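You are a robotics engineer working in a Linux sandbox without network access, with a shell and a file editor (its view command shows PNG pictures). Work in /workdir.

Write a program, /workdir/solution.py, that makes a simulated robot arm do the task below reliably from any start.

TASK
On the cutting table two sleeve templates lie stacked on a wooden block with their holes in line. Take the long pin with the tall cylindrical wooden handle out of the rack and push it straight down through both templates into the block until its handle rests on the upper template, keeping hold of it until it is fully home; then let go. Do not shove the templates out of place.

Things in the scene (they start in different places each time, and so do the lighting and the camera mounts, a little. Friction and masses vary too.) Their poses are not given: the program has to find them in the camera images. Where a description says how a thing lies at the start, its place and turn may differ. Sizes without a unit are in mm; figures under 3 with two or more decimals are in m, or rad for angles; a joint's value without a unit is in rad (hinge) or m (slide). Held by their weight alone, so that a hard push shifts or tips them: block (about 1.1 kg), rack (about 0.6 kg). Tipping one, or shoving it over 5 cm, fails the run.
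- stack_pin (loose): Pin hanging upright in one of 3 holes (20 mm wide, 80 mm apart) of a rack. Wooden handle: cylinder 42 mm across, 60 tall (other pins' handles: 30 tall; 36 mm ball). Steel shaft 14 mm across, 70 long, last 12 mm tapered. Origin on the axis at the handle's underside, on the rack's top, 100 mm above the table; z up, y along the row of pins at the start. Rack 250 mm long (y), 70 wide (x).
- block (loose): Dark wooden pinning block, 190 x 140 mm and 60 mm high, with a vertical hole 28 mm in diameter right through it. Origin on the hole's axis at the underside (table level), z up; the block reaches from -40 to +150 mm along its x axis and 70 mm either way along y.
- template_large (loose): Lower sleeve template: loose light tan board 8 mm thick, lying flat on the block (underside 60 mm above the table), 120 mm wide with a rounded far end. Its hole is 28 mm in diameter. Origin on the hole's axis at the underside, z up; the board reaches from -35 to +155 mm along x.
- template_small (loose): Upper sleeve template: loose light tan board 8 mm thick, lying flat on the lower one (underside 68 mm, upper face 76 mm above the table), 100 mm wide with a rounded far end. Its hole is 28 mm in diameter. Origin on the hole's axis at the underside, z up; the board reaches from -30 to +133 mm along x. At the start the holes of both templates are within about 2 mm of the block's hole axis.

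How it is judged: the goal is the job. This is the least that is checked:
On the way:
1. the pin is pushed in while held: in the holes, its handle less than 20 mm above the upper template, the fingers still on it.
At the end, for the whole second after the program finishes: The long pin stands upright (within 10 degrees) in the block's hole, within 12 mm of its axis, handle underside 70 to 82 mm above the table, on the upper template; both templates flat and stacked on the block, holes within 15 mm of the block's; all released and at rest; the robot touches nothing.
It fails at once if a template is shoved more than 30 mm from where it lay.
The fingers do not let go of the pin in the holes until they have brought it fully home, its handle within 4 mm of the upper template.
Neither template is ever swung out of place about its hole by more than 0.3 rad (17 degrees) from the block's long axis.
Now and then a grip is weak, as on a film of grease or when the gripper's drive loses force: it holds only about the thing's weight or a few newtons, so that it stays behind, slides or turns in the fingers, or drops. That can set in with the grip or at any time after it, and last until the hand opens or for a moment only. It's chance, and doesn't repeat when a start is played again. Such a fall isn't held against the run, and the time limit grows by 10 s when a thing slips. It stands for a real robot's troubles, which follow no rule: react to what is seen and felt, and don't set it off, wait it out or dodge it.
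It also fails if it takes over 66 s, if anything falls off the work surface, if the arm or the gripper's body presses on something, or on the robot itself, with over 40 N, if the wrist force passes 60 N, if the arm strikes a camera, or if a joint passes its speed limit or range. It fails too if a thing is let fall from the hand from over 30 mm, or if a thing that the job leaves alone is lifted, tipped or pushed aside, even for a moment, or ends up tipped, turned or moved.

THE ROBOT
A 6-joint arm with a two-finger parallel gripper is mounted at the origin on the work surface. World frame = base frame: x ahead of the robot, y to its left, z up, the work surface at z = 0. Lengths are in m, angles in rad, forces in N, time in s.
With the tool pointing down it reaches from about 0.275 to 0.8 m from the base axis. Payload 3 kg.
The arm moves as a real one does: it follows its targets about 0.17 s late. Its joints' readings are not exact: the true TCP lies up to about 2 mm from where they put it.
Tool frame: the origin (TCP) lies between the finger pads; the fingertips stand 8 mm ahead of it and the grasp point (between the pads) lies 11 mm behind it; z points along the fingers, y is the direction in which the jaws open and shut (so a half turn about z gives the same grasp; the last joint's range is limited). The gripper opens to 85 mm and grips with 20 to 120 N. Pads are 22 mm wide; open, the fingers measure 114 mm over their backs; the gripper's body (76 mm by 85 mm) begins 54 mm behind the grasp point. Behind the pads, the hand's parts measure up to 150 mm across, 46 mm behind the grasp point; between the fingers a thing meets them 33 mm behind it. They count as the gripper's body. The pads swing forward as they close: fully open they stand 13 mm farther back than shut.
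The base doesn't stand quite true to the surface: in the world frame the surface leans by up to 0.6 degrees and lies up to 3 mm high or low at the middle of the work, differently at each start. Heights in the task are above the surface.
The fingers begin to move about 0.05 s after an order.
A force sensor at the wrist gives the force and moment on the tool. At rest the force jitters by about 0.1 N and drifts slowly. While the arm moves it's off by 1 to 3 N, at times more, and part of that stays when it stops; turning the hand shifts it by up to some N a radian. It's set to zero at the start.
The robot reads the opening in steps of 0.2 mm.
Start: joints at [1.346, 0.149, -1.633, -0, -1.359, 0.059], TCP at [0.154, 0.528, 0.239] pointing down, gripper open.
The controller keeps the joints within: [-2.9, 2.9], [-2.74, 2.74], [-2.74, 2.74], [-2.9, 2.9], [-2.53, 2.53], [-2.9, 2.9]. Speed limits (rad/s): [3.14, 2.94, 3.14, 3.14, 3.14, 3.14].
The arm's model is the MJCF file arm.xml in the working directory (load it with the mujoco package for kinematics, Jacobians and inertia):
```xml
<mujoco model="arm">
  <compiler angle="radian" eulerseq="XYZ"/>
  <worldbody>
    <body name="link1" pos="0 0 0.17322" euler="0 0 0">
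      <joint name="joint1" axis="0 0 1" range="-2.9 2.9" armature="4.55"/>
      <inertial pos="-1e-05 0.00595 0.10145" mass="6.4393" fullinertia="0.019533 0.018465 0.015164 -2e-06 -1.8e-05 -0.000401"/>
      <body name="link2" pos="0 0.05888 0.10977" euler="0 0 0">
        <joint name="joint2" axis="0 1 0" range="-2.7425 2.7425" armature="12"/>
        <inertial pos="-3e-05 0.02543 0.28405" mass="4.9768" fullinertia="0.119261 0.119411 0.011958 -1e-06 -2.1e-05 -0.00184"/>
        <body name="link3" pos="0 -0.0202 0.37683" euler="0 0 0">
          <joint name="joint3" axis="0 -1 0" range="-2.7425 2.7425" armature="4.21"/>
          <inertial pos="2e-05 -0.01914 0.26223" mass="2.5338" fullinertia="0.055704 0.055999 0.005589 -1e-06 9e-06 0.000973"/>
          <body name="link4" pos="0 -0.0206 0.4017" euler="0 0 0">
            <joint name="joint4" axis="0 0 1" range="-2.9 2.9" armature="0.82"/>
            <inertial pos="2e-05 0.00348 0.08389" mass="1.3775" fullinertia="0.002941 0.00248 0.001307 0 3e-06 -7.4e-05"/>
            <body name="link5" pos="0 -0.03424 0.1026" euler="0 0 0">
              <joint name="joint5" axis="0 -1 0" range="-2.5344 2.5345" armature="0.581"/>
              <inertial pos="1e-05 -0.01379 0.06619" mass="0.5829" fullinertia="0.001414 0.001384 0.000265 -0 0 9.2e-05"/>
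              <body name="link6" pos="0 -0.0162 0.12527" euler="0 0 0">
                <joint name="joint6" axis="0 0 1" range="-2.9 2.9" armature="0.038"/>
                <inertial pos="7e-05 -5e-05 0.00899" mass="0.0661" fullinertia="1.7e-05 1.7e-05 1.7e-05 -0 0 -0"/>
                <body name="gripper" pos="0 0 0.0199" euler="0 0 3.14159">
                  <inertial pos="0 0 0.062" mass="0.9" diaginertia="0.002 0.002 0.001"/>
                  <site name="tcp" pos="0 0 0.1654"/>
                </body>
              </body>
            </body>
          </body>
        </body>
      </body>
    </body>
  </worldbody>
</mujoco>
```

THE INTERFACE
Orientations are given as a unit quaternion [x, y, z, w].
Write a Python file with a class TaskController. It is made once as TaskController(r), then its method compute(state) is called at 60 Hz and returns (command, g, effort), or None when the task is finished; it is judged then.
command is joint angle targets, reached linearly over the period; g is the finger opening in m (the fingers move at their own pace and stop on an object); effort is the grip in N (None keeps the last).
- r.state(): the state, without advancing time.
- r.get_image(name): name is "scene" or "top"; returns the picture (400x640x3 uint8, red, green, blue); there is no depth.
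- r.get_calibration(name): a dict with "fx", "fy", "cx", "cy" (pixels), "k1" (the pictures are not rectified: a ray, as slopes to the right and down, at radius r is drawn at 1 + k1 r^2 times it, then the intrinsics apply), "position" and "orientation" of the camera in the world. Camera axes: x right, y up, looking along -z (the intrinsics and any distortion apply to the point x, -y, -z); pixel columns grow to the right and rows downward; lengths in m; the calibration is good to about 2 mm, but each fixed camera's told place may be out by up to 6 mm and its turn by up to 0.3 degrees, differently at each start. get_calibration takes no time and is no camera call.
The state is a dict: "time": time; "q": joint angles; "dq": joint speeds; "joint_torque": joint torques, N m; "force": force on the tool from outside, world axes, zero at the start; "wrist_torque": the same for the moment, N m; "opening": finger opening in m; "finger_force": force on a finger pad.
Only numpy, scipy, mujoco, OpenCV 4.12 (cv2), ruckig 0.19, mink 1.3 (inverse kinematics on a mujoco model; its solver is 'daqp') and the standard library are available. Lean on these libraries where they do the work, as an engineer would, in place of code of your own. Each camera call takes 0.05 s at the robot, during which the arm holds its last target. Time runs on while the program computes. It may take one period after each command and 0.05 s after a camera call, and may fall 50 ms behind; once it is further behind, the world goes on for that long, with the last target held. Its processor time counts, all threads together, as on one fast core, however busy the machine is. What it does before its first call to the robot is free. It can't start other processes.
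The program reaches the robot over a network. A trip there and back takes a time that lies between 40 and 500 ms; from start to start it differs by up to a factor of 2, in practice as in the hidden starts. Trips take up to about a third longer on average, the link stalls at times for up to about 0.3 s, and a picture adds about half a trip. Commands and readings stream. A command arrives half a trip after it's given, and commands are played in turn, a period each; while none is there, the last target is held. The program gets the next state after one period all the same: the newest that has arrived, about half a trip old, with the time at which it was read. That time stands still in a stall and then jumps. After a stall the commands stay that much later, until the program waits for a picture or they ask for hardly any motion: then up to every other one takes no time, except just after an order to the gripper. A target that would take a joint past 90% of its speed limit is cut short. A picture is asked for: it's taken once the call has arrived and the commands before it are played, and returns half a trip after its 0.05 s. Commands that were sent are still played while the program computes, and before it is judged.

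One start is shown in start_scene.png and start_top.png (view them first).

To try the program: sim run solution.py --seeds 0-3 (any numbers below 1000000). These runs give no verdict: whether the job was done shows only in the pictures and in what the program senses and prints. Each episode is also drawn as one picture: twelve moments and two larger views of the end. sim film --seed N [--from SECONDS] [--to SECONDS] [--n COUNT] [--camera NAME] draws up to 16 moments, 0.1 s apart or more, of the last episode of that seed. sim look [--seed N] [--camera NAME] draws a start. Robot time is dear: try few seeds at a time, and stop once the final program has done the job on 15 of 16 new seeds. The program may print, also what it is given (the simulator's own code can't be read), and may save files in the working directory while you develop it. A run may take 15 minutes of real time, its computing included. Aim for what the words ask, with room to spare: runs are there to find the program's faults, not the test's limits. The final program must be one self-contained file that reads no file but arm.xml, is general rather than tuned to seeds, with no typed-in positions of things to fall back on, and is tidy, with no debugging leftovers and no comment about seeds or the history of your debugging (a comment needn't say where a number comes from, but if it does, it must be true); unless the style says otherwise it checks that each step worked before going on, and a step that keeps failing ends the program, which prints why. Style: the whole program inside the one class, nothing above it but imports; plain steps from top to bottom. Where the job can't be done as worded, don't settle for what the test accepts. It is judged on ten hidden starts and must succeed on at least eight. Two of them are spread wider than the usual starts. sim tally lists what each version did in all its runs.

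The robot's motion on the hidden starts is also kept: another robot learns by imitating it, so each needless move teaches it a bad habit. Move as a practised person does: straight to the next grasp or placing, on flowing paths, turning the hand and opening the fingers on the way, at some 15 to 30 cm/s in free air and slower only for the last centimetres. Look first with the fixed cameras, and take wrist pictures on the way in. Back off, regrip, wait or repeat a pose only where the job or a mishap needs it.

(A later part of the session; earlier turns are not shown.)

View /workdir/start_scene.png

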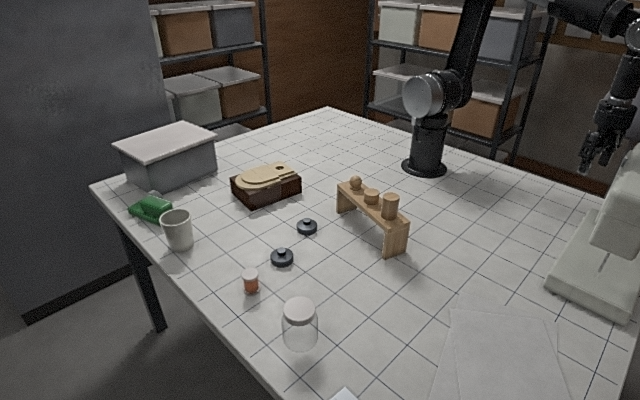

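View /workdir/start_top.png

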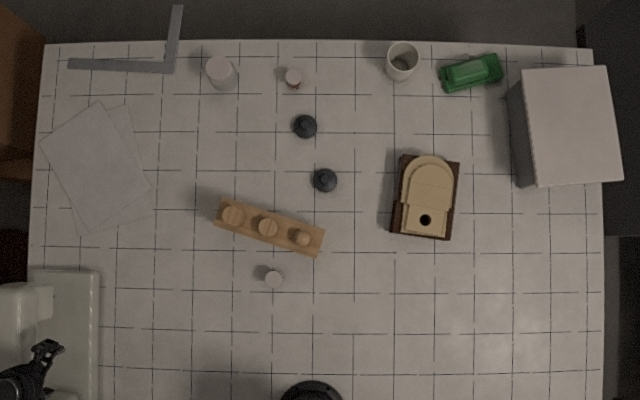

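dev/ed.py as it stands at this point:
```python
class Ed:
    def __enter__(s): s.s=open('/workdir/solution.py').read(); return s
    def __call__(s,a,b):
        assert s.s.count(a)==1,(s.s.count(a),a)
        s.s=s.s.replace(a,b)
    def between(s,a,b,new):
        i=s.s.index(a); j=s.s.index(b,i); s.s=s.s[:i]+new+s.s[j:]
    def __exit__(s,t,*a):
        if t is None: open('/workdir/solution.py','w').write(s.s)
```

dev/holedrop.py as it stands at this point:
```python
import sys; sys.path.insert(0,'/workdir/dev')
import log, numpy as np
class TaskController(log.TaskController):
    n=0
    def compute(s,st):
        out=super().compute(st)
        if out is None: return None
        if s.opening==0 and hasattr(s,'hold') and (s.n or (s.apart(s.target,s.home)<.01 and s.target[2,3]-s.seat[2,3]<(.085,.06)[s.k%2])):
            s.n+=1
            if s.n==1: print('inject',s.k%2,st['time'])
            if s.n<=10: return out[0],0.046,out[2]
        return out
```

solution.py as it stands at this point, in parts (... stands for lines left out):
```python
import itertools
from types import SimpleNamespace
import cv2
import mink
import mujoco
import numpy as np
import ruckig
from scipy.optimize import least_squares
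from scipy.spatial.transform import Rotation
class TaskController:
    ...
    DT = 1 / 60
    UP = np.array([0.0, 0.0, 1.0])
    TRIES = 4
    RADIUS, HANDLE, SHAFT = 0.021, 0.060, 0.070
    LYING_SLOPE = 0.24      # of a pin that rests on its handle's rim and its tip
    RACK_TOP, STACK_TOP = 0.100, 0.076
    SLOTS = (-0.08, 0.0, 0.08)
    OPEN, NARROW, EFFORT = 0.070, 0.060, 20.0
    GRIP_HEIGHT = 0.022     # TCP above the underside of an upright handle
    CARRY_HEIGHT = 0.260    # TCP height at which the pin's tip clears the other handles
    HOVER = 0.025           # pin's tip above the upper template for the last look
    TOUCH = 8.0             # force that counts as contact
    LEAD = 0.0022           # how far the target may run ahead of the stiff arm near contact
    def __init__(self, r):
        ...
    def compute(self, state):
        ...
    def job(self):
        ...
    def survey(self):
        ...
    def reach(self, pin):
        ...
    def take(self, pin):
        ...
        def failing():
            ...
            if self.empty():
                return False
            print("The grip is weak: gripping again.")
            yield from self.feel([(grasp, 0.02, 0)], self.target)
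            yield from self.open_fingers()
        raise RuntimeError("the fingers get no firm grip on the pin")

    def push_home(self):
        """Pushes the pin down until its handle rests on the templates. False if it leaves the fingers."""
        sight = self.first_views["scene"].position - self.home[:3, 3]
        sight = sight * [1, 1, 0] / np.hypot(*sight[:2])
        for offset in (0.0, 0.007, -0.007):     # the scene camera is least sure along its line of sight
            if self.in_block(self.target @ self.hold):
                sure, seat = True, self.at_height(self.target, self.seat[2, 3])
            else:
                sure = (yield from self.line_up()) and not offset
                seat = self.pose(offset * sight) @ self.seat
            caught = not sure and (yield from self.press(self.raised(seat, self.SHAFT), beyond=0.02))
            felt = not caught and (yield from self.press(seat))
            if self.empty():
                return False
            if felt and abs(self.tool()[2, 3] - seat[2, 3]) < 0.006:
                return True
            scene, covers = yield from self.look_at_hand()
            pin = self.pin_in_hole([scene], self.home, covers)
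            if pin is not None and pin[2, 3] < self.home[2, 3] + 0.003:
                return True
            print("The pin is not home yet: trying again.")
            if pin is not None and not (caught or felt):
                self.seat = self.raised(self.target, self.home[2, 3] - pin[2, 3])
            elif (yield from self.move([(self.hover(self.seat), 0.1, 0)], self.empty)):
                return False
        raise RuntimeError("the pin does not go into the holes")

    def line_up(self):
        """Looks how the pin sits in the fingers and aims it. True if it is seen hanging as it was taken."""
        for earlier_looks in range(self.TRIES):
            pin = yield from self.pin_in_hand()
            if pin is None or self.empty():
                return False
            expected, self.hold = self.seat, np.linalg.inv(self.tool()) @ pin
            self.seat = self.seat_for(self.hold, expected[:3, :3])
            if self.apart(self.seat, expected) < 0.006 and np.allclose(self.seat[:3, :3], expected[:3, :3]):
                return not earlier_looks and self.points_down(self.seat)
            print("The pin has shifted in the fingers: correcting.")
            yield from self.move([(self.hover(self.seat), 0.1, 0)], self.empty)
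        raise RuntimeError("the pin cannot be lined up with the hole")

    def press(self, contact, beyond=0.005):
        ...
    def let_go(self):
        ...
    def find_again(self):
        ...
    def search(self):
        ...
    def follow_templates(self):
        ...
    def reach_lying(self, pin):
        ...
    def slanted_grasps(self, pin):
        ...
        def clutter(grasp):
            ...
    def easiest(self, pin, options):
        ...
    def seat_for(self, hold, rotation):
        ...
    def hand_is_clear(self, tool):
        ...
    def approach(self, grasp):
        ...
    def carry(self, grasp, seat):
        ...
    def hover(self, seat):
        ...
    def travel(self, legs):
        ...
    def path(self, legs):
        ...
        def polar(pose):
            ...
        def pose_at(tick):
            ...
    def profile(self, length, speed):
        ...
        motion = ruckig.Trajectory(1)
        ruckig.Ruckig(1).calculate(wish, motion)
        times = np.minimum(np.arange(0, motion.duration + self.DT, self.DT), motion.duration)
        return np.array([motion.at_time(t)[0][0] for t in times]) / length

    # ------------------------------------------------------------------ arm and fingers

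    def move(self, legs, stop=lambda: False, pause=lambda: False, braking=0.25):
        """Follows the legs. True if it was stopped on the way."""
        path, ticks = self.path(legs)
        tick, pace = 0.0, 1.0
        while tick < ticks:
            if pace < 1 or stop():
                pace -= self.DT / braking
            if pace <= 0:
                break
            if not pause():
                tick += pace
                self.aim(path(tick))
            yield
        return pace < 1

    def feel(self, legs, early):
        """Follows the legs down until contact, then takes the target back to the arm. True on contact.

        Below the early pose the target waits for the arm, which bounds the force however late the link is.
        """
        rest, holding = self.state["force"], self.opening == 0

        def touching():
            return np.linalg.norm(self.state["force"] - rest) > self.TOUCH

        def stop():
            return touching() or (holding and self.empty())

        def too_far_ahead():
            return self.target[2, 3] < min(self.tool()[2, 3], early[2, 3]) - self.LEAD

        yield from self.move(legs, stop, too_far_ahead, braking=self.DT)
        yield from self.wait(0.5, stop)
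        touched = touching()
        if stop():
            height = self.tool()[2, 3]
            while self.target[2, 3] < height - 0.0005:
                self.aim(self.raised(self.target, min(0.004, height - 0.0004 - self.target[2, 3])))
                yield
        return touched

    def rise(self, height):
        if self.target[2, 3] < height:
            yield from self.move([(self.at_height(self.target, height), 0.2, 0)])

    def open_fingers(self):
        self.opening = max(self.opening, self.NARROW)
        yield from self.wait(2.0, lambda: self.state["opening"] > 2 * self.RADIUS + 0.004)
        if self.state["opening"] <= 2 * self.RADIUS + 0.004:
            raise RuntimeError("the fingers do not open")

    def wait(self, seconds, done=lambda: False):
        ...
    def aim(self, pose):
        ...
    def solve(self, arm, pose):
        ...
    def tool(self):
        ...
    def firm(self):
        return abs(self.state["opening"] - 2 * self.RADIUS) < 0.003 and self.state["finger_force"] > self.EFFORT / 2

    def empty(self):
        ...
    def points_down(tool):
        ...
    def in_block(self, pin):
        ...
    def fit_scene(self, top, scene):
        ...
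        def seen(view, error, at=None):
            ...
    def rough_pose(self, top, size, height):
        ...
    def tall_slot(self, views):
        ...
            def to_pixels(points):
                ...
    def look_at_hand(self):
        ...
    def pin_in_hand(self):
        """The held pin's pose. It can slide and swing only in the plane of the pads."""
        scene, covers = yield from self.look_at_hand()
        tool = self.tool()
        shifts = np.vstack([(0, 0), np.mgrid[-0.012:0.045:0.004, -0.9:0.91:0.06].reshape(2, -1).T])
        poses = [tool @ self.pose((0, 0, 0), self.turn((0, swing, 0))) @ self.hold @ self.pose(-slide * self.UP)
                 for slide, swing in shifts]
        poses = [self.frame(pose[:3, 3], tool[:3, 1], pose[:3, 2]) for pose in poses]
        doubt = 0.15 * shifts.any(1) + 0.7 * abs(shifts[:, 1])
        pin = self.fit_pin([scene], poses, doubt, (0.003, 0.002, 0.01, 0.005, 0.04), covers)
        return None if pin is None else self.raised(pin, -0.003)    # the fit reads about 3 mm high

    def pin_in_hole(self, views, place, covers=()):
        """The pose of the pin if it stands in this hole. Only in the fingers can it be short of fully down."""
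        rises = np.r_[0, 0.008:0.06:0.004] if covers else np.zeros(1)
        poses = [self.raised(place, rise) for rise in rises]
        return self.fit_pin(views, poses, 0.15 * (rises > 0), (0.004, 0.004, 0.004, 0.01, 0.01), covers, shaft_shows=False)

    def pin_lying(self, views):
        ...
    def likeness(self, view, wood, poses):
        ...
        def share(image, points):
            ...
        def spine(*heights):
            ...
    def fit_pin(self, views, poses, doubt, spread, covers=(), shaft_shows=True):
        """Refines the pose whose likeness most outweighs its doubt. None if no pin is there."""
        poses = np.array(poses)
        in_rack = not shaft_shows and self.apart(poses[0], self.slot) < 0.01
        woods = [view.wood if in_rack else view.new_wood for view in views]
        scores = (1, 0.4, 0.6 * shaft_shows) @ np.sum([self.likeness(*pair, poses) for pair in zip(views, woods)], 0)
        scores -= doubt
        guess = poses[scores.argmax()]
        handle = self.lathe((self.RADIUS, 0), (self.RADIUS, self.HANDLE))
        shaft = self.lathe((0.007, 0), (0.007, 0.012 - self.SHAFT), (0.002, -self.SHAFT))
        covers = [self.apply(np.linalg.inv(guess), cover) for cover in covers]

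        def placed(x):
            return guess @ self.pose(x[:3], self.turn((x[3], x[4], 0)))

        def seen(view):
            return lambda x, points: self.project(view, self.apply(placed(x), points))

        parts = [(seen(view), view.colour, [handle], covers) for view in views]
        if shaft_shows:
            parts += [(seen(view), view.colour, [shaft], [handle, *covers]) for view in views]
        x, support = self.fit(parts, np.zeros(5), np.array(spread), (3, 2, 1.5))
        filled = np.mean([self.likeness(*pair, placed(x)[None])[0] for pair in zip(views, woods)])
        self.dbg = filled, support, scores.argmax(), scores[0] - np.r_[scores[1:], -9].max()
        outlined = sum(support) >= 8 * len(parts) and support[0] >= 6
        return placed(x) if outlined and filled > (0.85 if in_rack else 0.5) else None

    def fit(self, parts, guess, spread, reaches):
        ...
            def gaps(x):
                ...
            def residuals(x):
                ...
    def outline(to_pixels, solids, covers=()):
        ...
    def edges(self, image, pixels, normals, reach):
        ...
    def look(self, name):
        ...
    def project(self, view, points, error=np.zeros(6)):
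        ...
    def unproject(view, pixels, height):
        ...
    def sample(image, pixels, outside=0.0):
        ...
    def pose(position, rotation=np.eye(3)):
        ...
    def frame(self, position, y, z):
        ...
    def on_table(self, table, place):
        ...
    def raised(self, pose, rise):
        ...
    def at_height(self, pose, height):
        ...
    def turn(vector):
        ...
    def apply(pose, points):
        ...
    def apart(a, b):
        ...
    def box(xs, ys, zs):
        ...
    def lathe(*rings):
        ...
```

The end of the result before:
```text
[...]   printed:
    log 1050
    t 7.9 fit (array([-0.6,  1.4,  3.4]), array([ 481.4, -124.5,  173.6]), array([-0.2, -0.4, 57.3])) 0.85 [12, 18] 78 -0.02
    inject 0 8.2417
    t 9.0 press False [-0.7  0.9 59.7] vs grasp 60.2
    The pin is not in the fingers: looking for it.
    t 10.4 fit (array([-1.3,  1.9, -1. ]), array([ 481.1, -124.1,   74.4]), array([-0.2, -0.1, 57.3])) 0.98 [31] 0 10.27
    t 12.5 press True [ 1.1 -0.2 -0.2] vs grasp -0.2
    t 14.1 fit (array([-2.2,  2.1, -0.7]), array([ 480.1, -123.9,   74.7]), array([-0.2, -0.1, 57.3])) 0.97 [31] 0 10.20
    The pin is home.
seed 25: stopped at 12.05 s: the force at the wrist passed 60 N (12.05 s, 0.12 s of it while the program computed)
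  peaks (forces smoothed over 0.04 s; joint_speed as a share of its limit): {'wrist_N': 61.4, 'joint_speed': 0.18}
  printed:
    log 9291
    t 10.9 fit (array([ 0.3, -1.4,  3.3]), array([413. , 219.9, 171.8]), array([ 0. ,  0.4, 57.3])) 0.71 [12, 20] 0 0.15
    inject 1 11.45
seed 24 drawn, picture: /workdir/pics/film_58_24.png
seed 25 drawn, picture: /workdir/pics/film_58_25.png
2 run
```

```bash
cd /workdir; python - <<'E'
import pickle,numpy as np
for k in ('0002','2436','2138','1727'):
    S=pickle.load(open(f'data/r{k}.pkl','rb'))['st']; last=None; o=[]
    for st,p,g,q in S:
        v=(round(st['finger_force']/4),g)
        if v!=last: o.append('%.2f z%.0f g%.0f o%.1f f%.1f'%(st['time'],p[2]*1e3,g*1e3,st['opening']*1e3,st['finger_force']))
        last=v
    print(k,' | '.join(o),'\n')
E
```

```text
0002 0.00 z239 g70 o85.4 f0.0 | 5.24 z120 g0 o70.0 f0.0 | 5.78 z123 g0 o41.5 f23.7 | 14.08 z91 g60 o41.5 f23.4 | 14.89 z91 g60 o45.0 f0.0 

2436 0.00 z239 g70 o85.4 f0.0 | 3.64 z121 g0 o70.0 f0.0 | 4.14 z124 g0 o41.5 f22.2 | 4.18 z125 g0 o41.5 f21.8 | 4.19 z125 g0 o41.5 f22.0 | 4.22 z125 g0 o41.5 f22.0 | 4.40 z130 g0 o41.7 f16.1 | 4.42 z131 g0 o41.7 f10.0 | 4.43 z131 g0 o41.7 f8.9 | 4.70 z135 g0 o41.9 f5.9 | 4.72 z135 g0 o41.9 f6.1 | 4.82 z133 g0 o41.9 f6.0 | 4.98 z130 g0 o41.7 f6.2 | 7.84 z121 g60 o41.7 f6.8 | 8.14 z121 g60 o42.3 f0.1 | 8.18 z121 g0 o47.7 f0.0 | 8.60 z124 g0 o41.9 f2.3 | 8.62 z124 g0 o41.5 f21.5 | 8.63 z124 g0 o41.5 f22.6 | 9.28 z177 g0 o41.5 f21.7 | 17.10 z98 g0 o41.5 f22.2 | 17.11 z98 g60 o41.5 f22.3 | 17.41 z98 g60 o42.9 f0.0 

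2138 0.00 z239 g70 o85.4 f0.0 | 3.48 z120 g0 o70.0 f0.0 | 3.96 z123 g0 o41.5 f21.8 | 3.98 z123 g0 o41.5 f22.7 | 4.16 z128 g0 o41.5 f21.9 | 4.20 z129 g0 o41.7 f16.2 | 4.21 z129 g0 o41.7 f11.2 | 4.24 z130 g0 o41.7 f9.5 | 7.80 z120 g60 o41.7 f8.3 | 8.11 z120 g60 o43.1 f0.0 | 8.13 z120 g0 o46.4 f0.0 | 8.57 z123 g0 o41.5 f22.3 | 14.36 z97 g60 o41.5 f22.9 | 14.66 z97 g60 o42.9 f0.0 

1727 0.00 z239 g70 o85.4 f0.0 | 3.54 z122 g0 o70.0 f0.0 | 4.06 z122 g0 o46.9 f2.1 | 4.08 z122 g0 o44.4 f0.0 | 4.10 z122 g0 o41.5 f21.4 | 4.35 z128 g0 o41.7 f16.1 | 4.37 z128 g0 o41.7 f8.5 | 4.38 z129 g0 o41.9 f5.7 | 5.01 z124 g0 o42.3 f1.6 | 5.09 z124 g0 o41.9 f2.2 | 6.70 z122 g60 o41.9 f4.1 | 6.92 z122 g60 o42.1 f0.3 | 6.97 z122 g0 o47.7 f0.0 | 7.32 z122 g0 o41.9 f4.4 | 7.33 z122 g0 o41.5 f21.7 | 7.36 z122 g0 o41.5 f22.4 | 8.05 z176 g0 o41.5 f21.7 | 9.43 z260 g0 o44.0 f0.0 | 10.00 z260 g60 o0.0 f0.0 | 26.76 z14 g0 o59.9 f0.0 | 27.09 z14 g0 o45.0 f19.4 | 28.80 z14 g60 o45.0 f18.3 | 29.02 z14 g60 o45.6 f9.9 | 29.04 z14 g0 o47.3 f0.1 | 29.38 z14 g0 o45.0 f17.6 | 31.09 z14 g60 o45.0 f17.7 | 31.32 z14 g60 o45.6 f9.4 | 31.34 z14 g0 o48.5 f0.0 | 31.67 z14 g0 o46.8 f2.3 | 31.68 z14 g0 o45.4 f17.7 | 31.88 z14 g0 o41.5 f34.6 | 31.91 z14 g0 o41.5 f21.9 | 31.93 z15 g0 o41.3 f17.7 | 32.08 z19 g0 o41.5 f14.0 | 32.74 z101 g0 o41.1 f24.2 | 48.54 z110 g60 o41.1 f24.6 | 48.77 z110 g60 o42.7 f0.0
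```

```bash
cd /workdir; python - <<'E'
import sys; sys.path.insert(0,'dev')
from ed import Ed
with Ed() as e:
    e.between("    def push_home(self):","    def line_up(self):",'''    def push_home(self):
        """Pushes the pin down until its handle rests on the templates. False if it leaves the fingers."""
        sight = self.first_views["scene"].position - self.home[:3, 3]
        sight = sight * [1, 1, 0] / np.hypot(*sight[:2])
        misses = 0
        for _ in range(self.TRIES + 1):
            if self.in_block(self.target @ self.hold):
                sure, seat = True, self.at_height(self.target, self.seat[2, 3])
            else:
                # After a miss the aim moves along the line of sight, where the scene camera is least sure.
                sure = (yield from self.line_up()) and not misses
                seat = self.pose((0, 0.007, -0.007)[misses % 3] * sight) @ self.seat
            caught = not sure and (yield from self.press(self.raised(seat, self.SHAFT), beyond=0.02))
            felt = not caught and (yield from self.press(seat))
            if self.empty():
                return False
            if felt and abs(self.tool()[2, 3] - seat[2, 3]) < 0.006:
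                return True

            scene, covers = yield from self.look_at_hand()
            pin = self.pin_in_hole([scene], self.home, covers)
            if self.empty():
                return False
            if pin is not None and pin[2, 3] < self.home[2, 3] + 0.003:
                return True
            print("The pin is not home yet: trying again.")
            misses += caught or felt
            if pin is not None and not (caught or felt):
                self.seat = self.raised(self.target, self.home[2, 3] - pin[2, 3])
            elif (yield from self.move([(self.hover(self.seat), 0.1, 0)], self.empty)):
                return False
        raise RuntimeError("the pin does not go into the holes")

''')
    e("np.r_[0, 0.008:0.06:0.004]","np.r_[0, 0.008:0.1:0.004]")
    e.between("    def feel(self","    def rise(",'''    def feel(self, legs, early):
        """Follows the legs down until contact or a slip, then takes the target back to the arm.

        Below the early pose the target waits for the arm, which bounds the force however late the link is.
        True on contact.
        """
        rest, holding, was_firm = self.state["force"], self.opening == 0, self.firm()

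        def touching():
            return bool(np.linalg.norm(self.state["force"] - rest) > self.TOUCH)

        def stop():
            return touching() or (holding and self.empty()) or (was_firm and not self.firm())

        def too_far_ahead():
            return self.target[2, 3] < min(self.tool()[2, 3], early[2, 3]) - self.LEAD

        stopped = yield from self.move(legs, stop, too_far_ahead, braking=self.DT)
        if not stopped:
            yield from self.wait(0.5, stop)
        touched = touching()
        if stopped or stop():
            height = self.tool()[2, 3] - 0.0004
            while self.target[2, 3] < height - 0.0001:
                self.aim(self.raised(self.target, min(0.004, height - self.target[2, 3])))
                yield
        return touched

''')
    e("        return abs(self.state[\"opening\"] - 2 * self.RADIUS) < 0.003 and self.state[\"finger_force\"] > self.EFFORT / 2","        on_handle = abs(self.state[\"opening\"] - 2 * self.RADIUS) < 0.005\n        return on_handle and self.state[\"finger_force\"] > 0.6 * self.EFFORT")
    e.between("        self.opening = max(self.opening","    def wait(",'''        def clear():
            return self.state["opening"] > 2 * self.RADIUS + 0.005

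        self.opening = self.NARROW
        yield from self.wait(2.0, clear)
        if not clear():
            raise RuntimeError("the fingers do not open")

''')
    import re
    e.s=re.sub(r"        self\.dbg = .*\n","",e.s)
E
sed -i "s/,'%.2f'%s.dbg\[0\].*$/)/" dev/log.py; awk 'length>120' solution.py; sim run dev/holedrop.py --seeds 25; sed -n 12,330p solution.py
```

```text
            if self.firm() and (self.in_block(pin) or not (yield from self.move(self.carry(grasp, self.seat), failing))):
        return self.fit_pin(views, poses, 0.15 * (rises > 0), (0.004, 0.004, 0.004, 0.01, 0.01), covers, shaft_shows=False)
seed 25: stopped at 66.00 s: out of time (66.0 s, 0.23 s of it while the program computed)
  peaks (forces smoothed over 0.04 s; joint_speed as a share of its limit): {'wrist_N': 50.35, 'joint_speed': 0.18}
  printed:
    log 9291
    t 11.0 fit (array([ 0.3, -1.5,  3.3]), array([413. , 219.8, 171.8]), array([ 0. ,  0.4, 57.3]))
    inject 1 11.575
    t 12.0 press False [ 0.  -0.7 57.9] vs grasp 58.4
    t 12.5 fit (array([-0.3, -0.7,  0.6]), array([412.6, 220.2,  74.3]), array([ 0. ,  0.1, 57.3]))
    The pin is not in the fingers: looking for it.
    t 14.0 fit (array([-0.5, -0.5,  0.1]), array([412.4, 220.4,  73.8]), array([ 0. ,  0.1, 57.3]))
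seed 25 drawn, picture: /workdir/pics/film_59_25.png
1 run

class TaskController:
    """Takes the long pin from the rack and pushes it home through both templates.

    Poses are 4x4 matrices in the world frame. A pin's pose has its origin at the handle's
    underside and z up the handle. Steps that take time are generators that yield once a period.
    """

    DT = 1 / 60
    UP = np.array([0.0, 0.0, 1.0])
    TRIES = 4

    RADIUS, HANDLE, SHAFT = 0.021, 0.060, 0.070
    LYING_SLOPE = 0.24      # of a pin that rests on its handle's rim and its tip
    RACK_TOP, STACK_TOP = 0.100, 0.076
    SLOTS = (-0.08, 0.0, 0.08)

    OPEN, NARROW, EFFORT = 0.070, 0.060, 20.0
    GRIP_HEIGHT = 0.022     # TCP above the underside of an upright handle
    CARRY_HEIGHT = 0.260    # TCP height at which the pin's tip clears the other handles
    HOVER = 0.025           # pin's tip above the upper template for the last look
    TOUCH = 8.0             # force that counts as contact
    LEAD = 0.0022           # how far the target may run ahead of the stiff arm near contact

    def __init__(self, r):
        cv2.setNumThreads(1)
        model = mujoco.MjModel.from_xml_path("arm.xml")
        self.arm, self.scratch = mink.Configuration(model), mink.Configuration(model)
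        self.task = mink.FrameTask("tcp", "site", position_cost=1.0, orientation_cost=0.3)
        self.limits = [mink.ConfigurationLimit(model)]
        self.r = r
        self.state = r.state()
        self.arm.update(self.state["q"])
        self.target = self.start = self.tool()
        self.opening = self.OPEN
        self.first_views = {}
        self.steps = self.job()

    def compute(self, state):
        self.state = state
        try:
            next(self.steps)
        except StopIteration:
            return None
        except RuntimeError as reason:
            print(f"Giving up: {reason}.")
            return None
        return self.arm.q, self.opening, self.EFFORT

    # ------------------------------------------------------------------ the job

    def job(self):
        self.survey()
        pin = self.slot
        for _ in range(self.TRIES):
            yield from self.reach(pin)
            if not ((yield from self.take(pin)) and (yield from self.push_home())):
                print("The pin is not in the fingers: looking for it.")
                pin = yield from self.find_again()
                continue
            pin = yield from self.let_go()
            if self.in_block(pin):
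                print("The pin is home.")
                return
        raise RuntimeError(f"the pin was lost {self.TRIES} times")

    def survey(self):
        """Finds the tall pin and the block's hole with the fixed cameras."""
        for _ in range(self.TRIES):
            views = {name: self.look(name) for name in ("top", "scene")}
            if self.fit_scene(*views.values()):
                self.first_views = views
                self.slot = self.rack @ self.pose((0, self.tall_slot(views.values()), self.RACK_TOP))
                self.home = self.block @ self.pose((0, 0, self.STACK_TOP))
                return
        raise RuntimeError("the rack and the block were not found in the pictures")

    def reach(self, pin):
        """Brings the open fingers down round the handle."""
        if pin[2, 2] < 0.99:
            yield from self.reach_lying(pin)
            return
        grip, across = pin[:3, 3] + self.GRIP_HEIGHT * self.UP, self.rack[:3, 0]
        grasps = [self.frame(grip, jaws, -self.UP) for jaws in (across, -across)]
        choice = self.easiest(pin, [(grasp, grasp[:3, :3]) for grasp in grasps])
        if choice is None:
            raise RuntimeError("the pin or the hole is out of reach")
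        grasp, self.seat = choice
        self.opening = self.OPEN
        yield from self.move(self.approach(grasp))

    def take(self, pin):
        """Grips the handle and carries the pin over the hole. False if it is not in the fingers."""
        grasp = self.target

        def failing():
            just_lifted = self.target[2, 3] < grasp[2, 3] + 0.02
            return self.empty() or (just_lifted and not self.firm())

        for _ in range(self.TRIES):
            self.opening = 0.0
            yield from self.wait(1.5, lambda: self.firm() or self.empty())
            self.hold = np.linalg.inv(self.tool()) @ pin
            if self.firm() and (self.in_block(pin) or not (yield from self.move(self.carry(grasp, self.seat), failing))):
                return True
            if self.empty():
                return False
            print("The grip is weak: gripping again.")
            yield from self.feel([(grasp, 0.02, 0)], self.target)
            yield from self.open_fingers()
        raise RuntimeError("the fingers get no firm grip on the pin")

    def push_home(self):
        """Pushes the pin down until its handle rests on the templates. False if it leaves the fingers."""
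        sight = self.first_views["scene"].position - self.home[:3, 3]
        sight = sight * [1, 1, 0] / np.hypot(*sight[:2])
        misses = 0
        for _ in range(self.TRIES + 1):
            if self.in_block(self.target @ self.hold):
                sure, seat = True, self.at_height(self.target, self.seat[2, 3])
            else:
                # After a miss the aim moves along the line of sight, where the scene camera is least sure.
                sure = (yield from self.line_up()) and not misses
                seat = self.pose((0, 0.007, -0.007)[misses % 3] * sight) @ self.seat
            caught = not sure and (yield from self.press(self.raised(seat, self.SHAFT), beyond=0.02))
            felt = not caught and (yield from self.press(seat))
            if self.empty():
                return False
            if felt and abs(self.tool()[2, 3] - seat[2, 3]) < 0.006:
                return True

            scene, covers = yield from self.look_at_hand()
            pin = self.pin_in_hole([scene], self.home, covers)
            if self.empty():
                return False
            if pin is not None and pin[2, 3] < self.home[2, 3] + 0.003:
                return True
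            print("The pin is not home yet: trying again.")
            misses += caught or felt
            if pin is not None and not (caught or felt):
                self.seat = self.raised(self.target, self.home[2, 3] - pin[2, 3])
            elif (yield from self.move([(self.hover(self.seat), 0.1, 0)], self.empty)):
                return False
        raise RuntimeError("the pin does not go into the holes")

    def line_up(self):
        """Looks how the pin sits in the fingers and aims it. True if it is seen hanging as it was taken."""
        for earlier_looks in range(self.TRIES):
            pin = yield from self.pin_in_hand()
            if pin is None or self.empty():
                return False
            expected, self.hold = self.seat, np.linalg.inv(self.tool()) @ pin
            self.seat = self.seat_for(self.hold, expected[:3, :3])
            if self.apart(self.seat, expected) < 0.006 and np.allclose(self.seat[:3, :3], expected[:3, :3]):
                return not earlier_looks and self.points_down(self.seat)
            print("The pin has shifted in the fingers: correcting.")
            yield from self.move([(self.hover(self.seat), 0.1, 0)], self.empty)
        raise RuntimeError("the pin cannot be lined up with the hole")

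    def press(self, contact, beyond=0.005):
        """Goes down to where contact is expected and feels for it over the last millimetres."""
        early, late = self.raised(contact, 0.005), self.raised(contact, -beyond)
        legs = [leg for leg in ((early, 0.08, 0.002), (late, 0.006, 0)) if leg[0][2, 3] < self.target[2, 3]]
        return bool(legs) and (yield from self.feel(legs, early))

    def let_go(self):
        """Opens the fingers, lifts them clear and returns where the pin is then seen."""
        yield from self.open_fingers()
        yield from self.move([(self.raised(self.target, 0.08), 0.2, 0)])
        yield from self.wait(0.1)
        pin = self.pin_in_hole([self.look("scene")], self.home)
        if pin is not None and self.in_block(pin) and self.points_down(self.target):
            return pin
        print("Taking a look with both cameras.")
        return (yield from self.search())

    # ------------------------------------------------------------------ after a slip

    def find_again(self):
        """A pin lost right over a hole is looked for in that hole first."""
        yield from self.open_fingers()
        for place in (self.slot, self.home):
            if self.apart(self.target, place) < 0.08:
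                yield from self.rise(place[2, 3] + self.HANDLE + 0.035)
                yield from self.wait(0.2)
                pin = self.pin_in_hole([self.look("scene")], place)
                if pin is not None:
                    return pin
        return (yield from self.search())

    def search(self):
        """Takes the arm out of the cameras' way and finds where the pin has come to rest."""
        yield from self.open_fingers()
        yield from self.move([(self.at_height(self.target, self.CARRY_HEIGHT), 0.2, 0.04), (self.start, 0.3, 0)])
        last = None
        for _ in range(3 * self.TRIES):
            yield from self.wait(0.3)
            views = [self.look("top"), self.look("scene")]
            found = (self.pin_in_hole(views, self.home), self.pin_lying(views), self.pin_in_hole(views, self.slot))
            pin = next((pose for pose in found if pose is not None), None)
            if pin is not None and last is not None and self.apart(pin, last) < 0.003:
                self.top = views[0]
                if self.apart(pin, self.home) > 0.04:
                    self.follow_templates()
                return pin
            last = pin
        raise RuntimeError("the pin is not seen at rest anywhere")

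    def follow_templates(self):
        """Shifts the aim with the visible opening, in case the falling pin knocked the templates."""
        spots = self.apply(self.block, np.mgrid[-0.022:0.022:23j, -0.022:0.022:23j, 0.07:1].reshape(3, -1).T)
        centres = []
        for view in (self.first_views["top"], self.top):
            dark = self.sample(view.dark, self.project(view, spots))
            centres.append(spots[dark > 0.6 * np.percentile(dark, 25)])
        if 0.4 * len(centres[0]) < len(centres[1]) < 1.2 * len(centres[0]):
            shift = centres[1].mean(0) - centres[0].mean(0)
            if np.linalg.norm(shift) < 0.01:
                self.home = self.pose(shift) @ self.block @ self.pose((0, 0, self.STACK_TOP))

    def reach_lying(self, pin):
        """Feels its way down round a fallen pin, trying another grasp if something is in the way."""
        self.opening = self.NARROW
        for grasp, self.seat in itertools.islice(self.slanted_grasps(pin), self.TRIES):
            above = self.raised(grasp, 0.035)
            yield from self.move(self.approach(above))
            yield from self.wait(0.4)
            if not (yield from self.feel([(grasp, 0.02, 0)], above)):
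                return
            print("Something is in the way of the fingers.")
            yield from self.rise(grasp[2, 3] + 0.08)
        raise RuntimeError("the hand cannot get at the pin where it lies")

    def slanted_grasps(self, pin):
        """Grasps of a lying pin with their poses at the hole, those with bare table under the fingers first.

        The hand slants one way to take the pin and the other way when the pin hangs upright.
        """
        origin, axis = pin[:3, 3], pin[:3, 2]
        side = np.cross(axis, self.UP) / np.hypot(*axis[:2])
        sight = self.first_views["scene"].position - self.home[:3, 3]
        sight /= np.linalg.norm(sight)
        fingers = np.mgrid[-0.012:0.012:5j, 0.028:0.042:4j, -0.015:0.005:4j].reshape(3, -1).T
        fingers = np.vstack([fingers, fingers * [1, -1, 1]])

        def clutter(grasp):
            dark = self.sample(self.top.dark, self.project(self.top, self.apply(grasp, fingers)))
            return round(np.clip((dark + 0.6) / 0.2, 0, 1).mean() * 30)

        grasps = []
        for slant, grip in ((0.7, 0.036), (1.2, 0.026), (0.95, 0.046), (1.35, 0.036), (0.95, 0.026),
                            (1.2, 0.046), (1.35, 0.046), (0.35, 0.03), (0.0, 0.03)):
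            along = -np.cos(slant) * axis + np.sin(slant) * np.cross(axis, side)
            if along[2] < -0.7:
                grasps.append(self.frame(origin + grip * axis + 0.003 * along, side, along))
        if abs(axis[2]) > 0.7:
            grasps.reverse()
        for grasp in sorted(filter(self.hand_is_clear, grasps), key=clutter):
            options = []
            for flip, bearing in itertools.product((0, np.pi), np.arange(12) * np.pi / 6):
                flipped = grasp @ self.pose((0, 0, 0), self.turn(flip * self.UP))
                heading = (np.cos(bearing), np.sin(bearing), 0)
                righting = Rotation.align_vectors([self.UP, heading], [axis, side], [np.inf, 1])[0]
                rotation = righting.as_matrix() @ flipped[:3, :3]
                pin_shows = rotation[:, 2] @ sight > -0.4 and 0.35 < abs(rotation[:, 1] @ sight) < 0.75
                if pin_shows and self.hand_is_clear(self.seat_for(np.linalg.inv(flipped) @ pin, rotation)):
                    options.append((flipped, rotation))
            choice = self.easiest(pin, options)
            if choice is not None:
                yield choice

    # ------------------------------------------------------------------ grasps and paths

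    def easiest(self, pin, options):
        """Of (grasp, rotation at the hole), the tool's two poses that take the least joint travel, or None."""
        pairs = [(grasp, self.seat_for(np.linalg.inv(grasp) @ pin, rotation)) for grasp, rotation in options]
        travels = [self.travel(self.approach(grasp) + self.carry(grasp, seat) + [(seat, 0.3, 0)])
                   for grasp, seat in pairs]
        return pairs[np.argmin(travels)] if np.isfinite(travels).any() else None

    def seat_for(self, hold, rotation):
        """The tool's pose with the held pin home: the given rotation, righted if the pin would lean."""
        axis = rotation @ hold[:3, 2]
        if np.arccos(min(axis[2], 1.0)) > 0.05:
            rotation = Rotation.align_vectors(self.UP, axis)[0].as_matrix() @ rotation
        middle = rotation @ self.apply(hold, -self.SHAFT / 2 * self.UP)
        return self.pose(self.home[:3, 3] - self.SHAFT / 2 * self.UP - middle, rotation)

    def hand_is_clear(self, tool):
        """Whether the open hand, coming straight down to this pose, misses the rack and the block."""
        shapes = ((0.012, 0.046, 0.006, -0.035), (0.02, 0.07, -0.04, -0.06), (0.038, 0.043, -0.065, -0.16),
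                  (0.045, 0.045, -0.18, -0.36))
        hand = np.vstack([np.mgrid[-x:x:5j, -y:y:11j, near:far:6j].reshape(3, -1).T for x, y, near, far in shapes])
        hand = self.apply(tool, hand)
        for thing, low, high in ((self.rack, (-0.037, -0.127, -1), (0.037, 0.127, self.RACK_TOP)),
                                 (self.rack, (-0.024, -0.104, -1), (0.024, 0.104, 0.145)),
                                 (self.block, (-0.042, -0.072, -1), (0.152, 0.072, 0.062)),
                                 (self.block, (-0.037, -0.06, -1), (0.157, 0.06, self.STACK_TOP))):
            local = self.apply(np.linalg.inv(thing), hand)
            if ((local > low) & (local < high)).all(1).any():
                return False
        return True

    def approach(self, grasp):
        """Across above the things on the table, then down."""
        if self.apart(self.target, grasp) < 0.05:
            return [(self.at_height(grasp, self.target[2, 3]), 0.15, 0.005), (grasp, 0.15, 0)]
        height = 0.215 if self.points_down(grasp) else self.CARRY_HEIGHT
        return [(self.at_height(grasp, height), 0.3, 0.04), (grasp, 0.15, 0)]

    def carry(self, grasp, seat):
        """Eases the pin off its support, then goes up, across and down to hover over the hole."""
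        return [(self.raised(grasp, 0.008), 0.03, 0.002),
                (self.at_height(grasp, self.CARRY_HEIGHT), 0.18, 0.035),
                (self.at_height(seat, self.CARRY_HEIGHT), 0.3, 0.04),
                (self.hover(seat), 0.15, 0)]

    def hover(self, seat):
        return self.raised(seat, self.SHAFT + self.HOVER)
```

```bash
cd /workdir; python - <<'E'
import sys; sys.path.insert(0,'dev')
from ed import Ed
with Ed() as e:
    e('''pause=lambda: False, braking=0.25):
        """Follows the legs. True if it was stopped on the way."""''','''crawl=lambda: False, braking=0.25):
        """Follows the legs, at a tenth of the pace while told to crawl. True if it was stopped on the way."""''')
    e('''            if not pause():
                tick += pace
                self.aim(path(tick))
''','''            tick += pace / 10 if crawl() else pace
            self.aim(path(tick))
''')
    e("Below the early pose the target waits for the arm, which bounds the force however late the link is.","Below the early pose the target lets the arm catch up, which keeps the force low on a slow link.")
    e('''            if self.firm() and (self.in_block(pin) or not (yield from self.move(self.carry(grasp, self.seat), failing))):
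                return True
''','''            if self.firm() and self.in_block(pin):
                return True
            if self.firm() and not (yield from self.move(self.carry(grasp, self.seat), failing)):
                return True
''')
    e('''        return self.fit_pin(views, poses, 0.15 * (rises > 0), (0.004, 0.004, 0.004, 0.01, 0.01), covers, shaft_shows=False)''','''        doubt = 0.15 * (rises > 0)
        return self.fit_pin(views, poses, doubt, (0.004, 0.004, 0.004, 0.01, 0.01), covers, shaft_shows=False)''')
    e('''        self.first_views = {}
''','''        self.first_views = {}           # the undisturbed scene, with the cameras corrected
        self.top = None                 # the top picture in which a fallen pin was found
        self.rack = self.block = None
        self.slot = self.home = None    # the pin's pose in the rack and in the block
        self.hold = None                # the pin's pose in the tool frame
        self.seat = None                # the tool's pose with the pin home
''')
    e('''                print("The pin is home.")
''','''                print(f"The pin is home, seen {1000 * self.apart(pin, self.home):.1f} mm from the hole's axis.")
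''')
    e('''        scores = (1, 0.4, 0.6 * shaft_shows) @ np.sum([self.likeness(*pair, poses) for pair in zip(views, woods)], 0)
        scores -= doubt
        guess = poses[scores.argmax()]
''','''        filled, rim, streak = np.sum([self.likeness(*pair, poses) for pair in zip(views, woods)], axis=0)
        guess = poses[np.argmax(filled + 0.4 * rim + 0.6 * shaft_shows * streak - doubt)]

''')
    e("the fit reads about 3 mm high","against felt contact, the fit reads about 3 mm high")
E
awk 'length>120' solution.py; sim run dev/holedrop.py --seeds 25; sed -n '/def travel/,$p' solution.py | sed -n '125,330p'
```

```text
        return None if pin is None else self.raised(pin, -0.003)    # against felt contact, the fit reads about 3 mm high
seed 25: ran (18.96 s, 0.23 s of it while the program computed)
  peaks (forces smoothed over 0.04 s; joint_speed as a share of its limit): {'wrist_N': 50.33, 'joint_speed': 0.18}
  printed:
    log 9291
    t 11.0 fit (array([ 0.3, -1.4,  3.5]), array([413. , 219.9, 172. ]), array([ 0. ,  0.4, 57.3]))
    inject 1 11.5667
    t 12.0 press False [ 0.  -0.7 58.1] vs grasp 58.4
    t 12.5 fit (array([-0.4, -0.2,  0.5]), array([412.5, 220.6,  74.2]), array([ 0. ,  0.1, 57.3]))
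    The pin is not in the fingers: looking for it.
    t 14.0 fit (array([-0.3, -0.3,  0.2]), array([412.6, 220.6,  73.9]), array([ 0. ,  0.1, 57.3]))
    t 16.0 press True [0.4 1.3 1.2] vs grasp 1.2
    t 17.6 fit (array([-1.7,  0.7,  1.3]), array([411.2, 221.6,  75. ]), array([ 0. ,  0.1, 57.3]))
    The pin is home, seen 1.8 mm from the hole's axis.
seed 25 drawn, picture: /workdir/pics/film_60_25.png
1 run
            arm.integrate_inplace(mink.solve_ik(arm, [self.task], 1.0, "daqp", 1e-5, limits=self.limits), 1.0)

    def tool(self):
        self.scratch.update(self.state["q"])
        return self.scratch.get_transform_frame_to_world("tcp", "site").as_matrix()

    def firm(self):
        on_handle = abs(self.state["opening"] - 2 * self.RADIUS) < 0.005
        return on_handle and self.state["finger_force"] > 0.6 * self.EFFORT

    def empty(self):
        return self.state["opening"] < 2 * self.RADIUS - 0.008

    @staticmethod
    def points_down(tool):
        return tool[2, 2] < -0.999

    def in_block(self, pin):
        return self.apart(pin, self.home) < 0.012 and pin[2, 2] > 0.99 and pin[2, 3] < self.home[2, 3] + 0.06

    # ------------------------------------------------------------------ finding things in pictures

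    def fit_scene(self, top, scene):
        """Fits the rack, the block, the table's lean and both cameras' errors to the outlines seen.

        The round foot of the robot shows in both pictures and ties the cameras to the arm.
        """
        rack = self.rough_pose(top, (0.075, 0.255), 0.09) - [0, 0, np.pi / 2]
        block = self.rough_pose(top, (0.145, 0.195), 0.05)
        patch = np.mgrid[0.04:0.07:16j, -0.015:0.015:16j, 0.07:1].reshape(3, -1).T
        spots = self.apply(self.on_table(np.zeros(3), block), np.vstack([patch, patch * [-1, 1, 1]]))
        hole = self.sample(cv2.GaussianBlur(top.dark, (0, 0), 3), self.project(top, spots)).argmax()
        block = np.r_[spots[hole, :2], block[2] + np.pi * (hole < len(patch))]

        foot, column = self.lathe((0.0833, 0), (0.0833, 0.01)), self.lathe((0.062, 0.01), (0.062, 0.3))
        bench = [self.box((-0.035, 0.035), ys, (z, self.RACK_TOP))
                 for ys, z in (((-0.125, 0.125), 0.087), ((-0.125, -0.115), 0), ((0.115, 0.125), 0))]
        handles = [self.lathe((0.022, 0.1), (0.022, 0.16)) + (0, y, 0) for y in self.SLOTS]
        slab = self.box((-0.04, 0.15), (-0.07, 0.07), (0, 0.06))
        boards = np.vstack([self.lathe((0.063, 0.06), (0.063, self.STACK_TOP)) + (0.095, 0, 0),
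                            self.box((-0.038, 0), (-0.055, 0.055), (0.06, self.STACK_TOP))])
        cameras = (top, slice(0, 6)), (scene, slice(6, 12))
        table, rack_at, block_at = slice(12, 15), slice(15, 18), slice(18, 21)

        def seen(view, error, at=None):
            return lambda x, points: self.project(
                view, self.apply(self.on_table(x[table], x[at]), points) if at else points, x[error])

        parts = []
        for view, error in cameras:
            parts += [(seen(view, error, rack_at), view.warm, bench, handles),
                      (seen(view, error, block_at), view.dark, [slab], [boards]),
                      (seen(view, error), view.dark, [foot], [column])]
        spread = np.r_[([0.003] * 3 + [0.0025] * 3) * 2, 0.002, 0.005, 0.005, np.ones(6)]
        x, support = self.fit(parts, np.r_[np.zeros(15), rack, block], spread, (6, 4, 2, 2))
        self.rack, self.block = self.on_table(x[table], x[rack_at]), self.on_table(x[table], x[block_at])
        for view, error in cameras:
            view.position, view.rotation = view.position + x[error][:3], self.turn(x[error][3:]) @ view.rotation
        return np.reshape(support, (2, 3))[:, :2].min() >= 20

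    def rough_pose(self, top, size, height):
        """Centre and heading of the wood-coloured patch that is nearest to a rectangle of this size."""
        options = []
        for level in (0.13, 0.2):
            mask = cv2.morphologyEx(np.uint8(top.warm / (0.1 - top.dark) > level), cv2.MORPH_OPEN, np.ones((5, 5)))
            for contour in cv2.findContours(mask, cv2.RETR_LIST, cv2.CHAIN_APPROX_NONE)[0]:
                centre, sides, angle = cv2.minAreaRect(np.float32(self.unproject(top, contour[:, 0], height)[:, :2]))
                heading = np.radians(angle) + np.pi / 2 * (sides[1] > sides[0])
                options.append((abs(np.sort(sides) - size).sum(), *centre, heading))
        if not options:
            raise RuntimeError("nothing wooden is seen on the table")
        return np.array(min(options)[1:])

    def tall_slot(self, views):
        """Tries the three handles in every order along the rack; returns where the tall one fits best."""
        ball = [(0.018 * np.sin(a), 0.023 - 0.018 * np.cos(a)) for a in np.linspace(0.3, 2.9, 9)]
        kinds = [[self.lathe((self.RADIUS, 0), (self.RADIUS, h)), self.lathe((self.RADIUS, h))]
                 for h in (self.HANDLE, 0.03)] + [[self.lathe(*ball)]]
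        score = np.zeros((3, 3))
        for view, (i, y), (j, solids) in itertools.product(views, enumerate(self.SLOTS), enumerate(kinds)):
            def to_pixels(points):
                return self.project(view, self.apply(self.rack, points + (0, y, self.RACK_TOP)))

            points, normals = map(np.vstack, zip(*(self.outline(to_pixels, [solid]) for solid in solids)))
            pixels = to_pixels(points)
            step = sum(abs(self.sample(image, pixels + 0.7 * normals) - self.sample(image, pixels - 0.7 * normals))
                       for image in (view.dark, view.warm))
            off_wood = self.sample(view.wood, pixels - 1.5 * normals) < 0.5
            score[i, j] += np.mean(np.minimum(step / 0.15, 1) - 2 * off_wood)
        return self.SLOTS[max(itertools.permutations(range(3)), key=lambda order: score[order, range(3)].sum())[0]]

    def look_at_hand(self):
        """A scene picture of the settled hand, and boxes round those of its parts that hide the pin."""
        yield from self.wait(0.25)
        scene = self.look("scene")
        tool = self.tool()
        near = np.sign((scene.position - tool[:3, 3]) @ tool[:3, 1])
        covers = [self.apply(tool, self.box(*sides)) for sides in (
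            ((-0.012, 0.012), (0.02 * near, 0.036 * near), (0.007, -0.035)),
            ((-0.02, 0.02), (0.012 * near, 0.06 * near), (-0.033, -0.06)),
            ((-0.038, 0.038), (-0.043, 0.043), (-0.06, -0.12)))]
        for cover in covers:
            hidden = cv2.convexHull(np.int32(self.project(scene, cover).round()))
            cv2.fillConvexPoly(scene.new_wood, hidden, 0.6)
            cv2.fillConvexPoly(scene.new_streak, hidden, 0.0)
        return scene, covers

    def pin_in_hand(self):
        """The held pin's pose. It can slide and swing only in the plane of the pads."""
        scene, covers = yield from self.look_at_hand()
        tool = self.tool()
        shifts = np.vstack([(0, 0), np.mgrid[-0.012:0.045:0.004, -0.9:0.91:0.06].reshape(2, -1).T])
        poses = [tool @ self.pose((0, 0, 0), self.turn((0, swing, 0))) @ self.hold @ self.pose(-slide * self.UP)
                 for slide, swing in shifts]
        poses = [self.frame(pose[:3, 3], tool[:3, 1], pose[:3, 2]) for pose in poses]
        doubt = 0.15 * shifts.any(1) + 0.7 * abs(shifts[:, 1])
        pin = self.fit_pin([scene], poses, doubt, (0.003, 0.002, 0.01, 0.005, 0.04), covers)
        return None if pin is None else self.raised(pin, -0.003)    # against felt contact, the fit reads about 3 mm high

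    def pin_in_hole(self, views, place, covers=()):
        """The pose of the pin if it stands in this hole. Only in the fingers can it be short of fully down."""
        rises = np.r_[0, 0.008:0.1:0.004] if covers else np.zeros(1)
        poses = [self.raised(place, rise) for rise in rises]
        doubt = 0.15 * (rises > 0)
        return self.fit_pin(views, poses, doubt, (0.004, 0.004, 0.004, 0.01, 0.01), covers, shaft_shows=False)

    def pin_lying(self, views):
        """The pose of a fallen pin, tried in every direction wherever new wood shows from above."""
        top = views[0]
        mask = cv2.morphologyEx(np.uint8(top.new_wood > 0.5), cv2.MORPH_OPEN, np.ones((5, 5)))
        _, _, stats, centres = cv2.connectedComponentsWithStats(mask)
        poses, doubt = [], []
        for blob, floor, slope in itertools.product(
                1 + np.argsort(-stats[1:, cv2.CC_STAT_AREA])[:3], (0, self.STACK_TOP, self.RACK_TOP),
                (-0.3, 0, self.LYING_SLOPE, 0.5, 0.75, 1.0, 1.25)):
            on_rim = self.RADIUS * np.cos(slope) + self.HANDLE / 2 * abs(np.sin(slope))
            on_tip = (self.SHAFT + self.HANDLE / 2) * np.sin(slope)
            middle = self.unproject(top, centres[[blob]], floor + max(on_rim, on_tip))[0]
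            for bearing in np.arange(48) * np.pi / 24:
                turn = self.turn(bearing * self.UP) @ self.turn((0, np.pi / 2 - slope, 0))
                poses.append(self.pose(middle - self.HANDLE / 2 * turn[:, 2], turn))
                doubt.append(0.15 * (slope != self.LYING_SLOPE))
        return self.fit_pin(views, poses, doubt, (0.01, 0.01, 0.01, 0.1, 0.03)) if poses else None

    def likeness(self, view, wood, poses):
        """For each pose of the pin: how full of wood its handle is, how its rim fits, and its shaft."""
        origins, axes = poses[:, :3, 3], poses[:, :3, 2]
        sight = view.position - origins
        sideways = np.cross(axes, sight * np.sign((sight * axes).sum(1, keepdims=True)))
        sideways /= np.linalg.norm(sideways, axis=1, keepdims=True)
        frames = np.stack([np.cross(sideways, axes), sideways, axes], axis=1)

        def share(image, points):
            pixels = self.project(view, (points @ frames + origins[:, None]).reshape(-1, 3))
            return self.sample(image, pixels.reshape(len(poses), -1, 2)).mean(1)

        def spine(*heights):
            return share(view.new_streak, np.outer(heights, self.UP))

        arc = self.lathe((0.02, 0))[[-6, -3, 0, 3, 6]]
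        filled = share(wood, self.lathe((0.017, 0.005), (0.017, 0.03), (0.017, 0.055))[::4])
        rim = share(wood, arc + 0.005 * self.UP) - share(wood, arc - 0.006 * self.UP)
        shaft = spine(-0.025, -0.035, -0.045, -0.055, -0.063) - 0.4 * spine(-0.076, -0.082)
        return filled, rim, shaft

    def fit_pin(self, views, poses, doubt, spread, covers=(), shaft_shows=True):
        """Refines the pose whose likeness most outweighs its doubt. None if no pin is there."""
        poses = np.array(poses)
        in_rack = not shaft_shows and self.apart(poses[0], self.slot) < 0.01
        woods = [view.wood if in_rack else view.new_wood for view in views]
        filled, rim, streak = np.sum([self.likeness(*pair, poses) for pair in zip(views, woods)], axis=0)
        guess = poses[np.argmax(filled + 0.4 * rim + 0.6 * shaft_shows * streak - doubt)]

        handle = self.lathe((self.RADIUS, 0), (self.RADIUS, self.HANDLE))
        shaft = self.lathe((0.007, 0), (0.007, 0.012 - self.SHAFT), (0.002, -self.SHAFT))
        covers = [self.apply(np.linalg.inv(guess), cover) for cover in covers]

        def placed(x):
            return guess @ self.pose(x[:3], self.turn((x[3], x[4], 0)))

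        def seen(view):
            return lambda x, points: self.project(view, self.apply(placed(x), points))

        parts = [(seen(view), view.colour, [handle], covers) for view in views]
        if shaft_shows:
            parts += [(seen(view), view.colour, [shaft], [handle, *covers]) for view in views]
        x, support = self.fit(parts, np.zeros(5), np.array(spread), (3, 2, 1.5))
        filled = np.mean([self.likeness(*pair, placed(x)[None])[0] for pair in zip(views, woods)])
        outlined = sum(support) >= 8 * len(parts) and support[0] >= 6
        return placed(x) if outlined and filled > (0.85 if in_rack else 0.5) else None

    def fit(self, parts, guess, spread, reaches):
        """Moves model outlines onto the edges near them, searching less far in each round.

        A part is (projection, image that is high inside the outline, convex solids, solids that hide it).
        Returns the parameters and, for each part, how many outline points lie on an edge.
        """
        x = guess
        for reach in reaches:
            matches = []
            for to_pixels, image, solids, covers in parts:
                points, normals = self.outline(lambda p: to_pixels(x, p), solids, covers)
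                pixels, found = self.edges(image, to_pixels(x, points), normals, reach)
                matches.append((to_pixels, points[found], normals[found], pixels[found]))

            def gaps(x):
```

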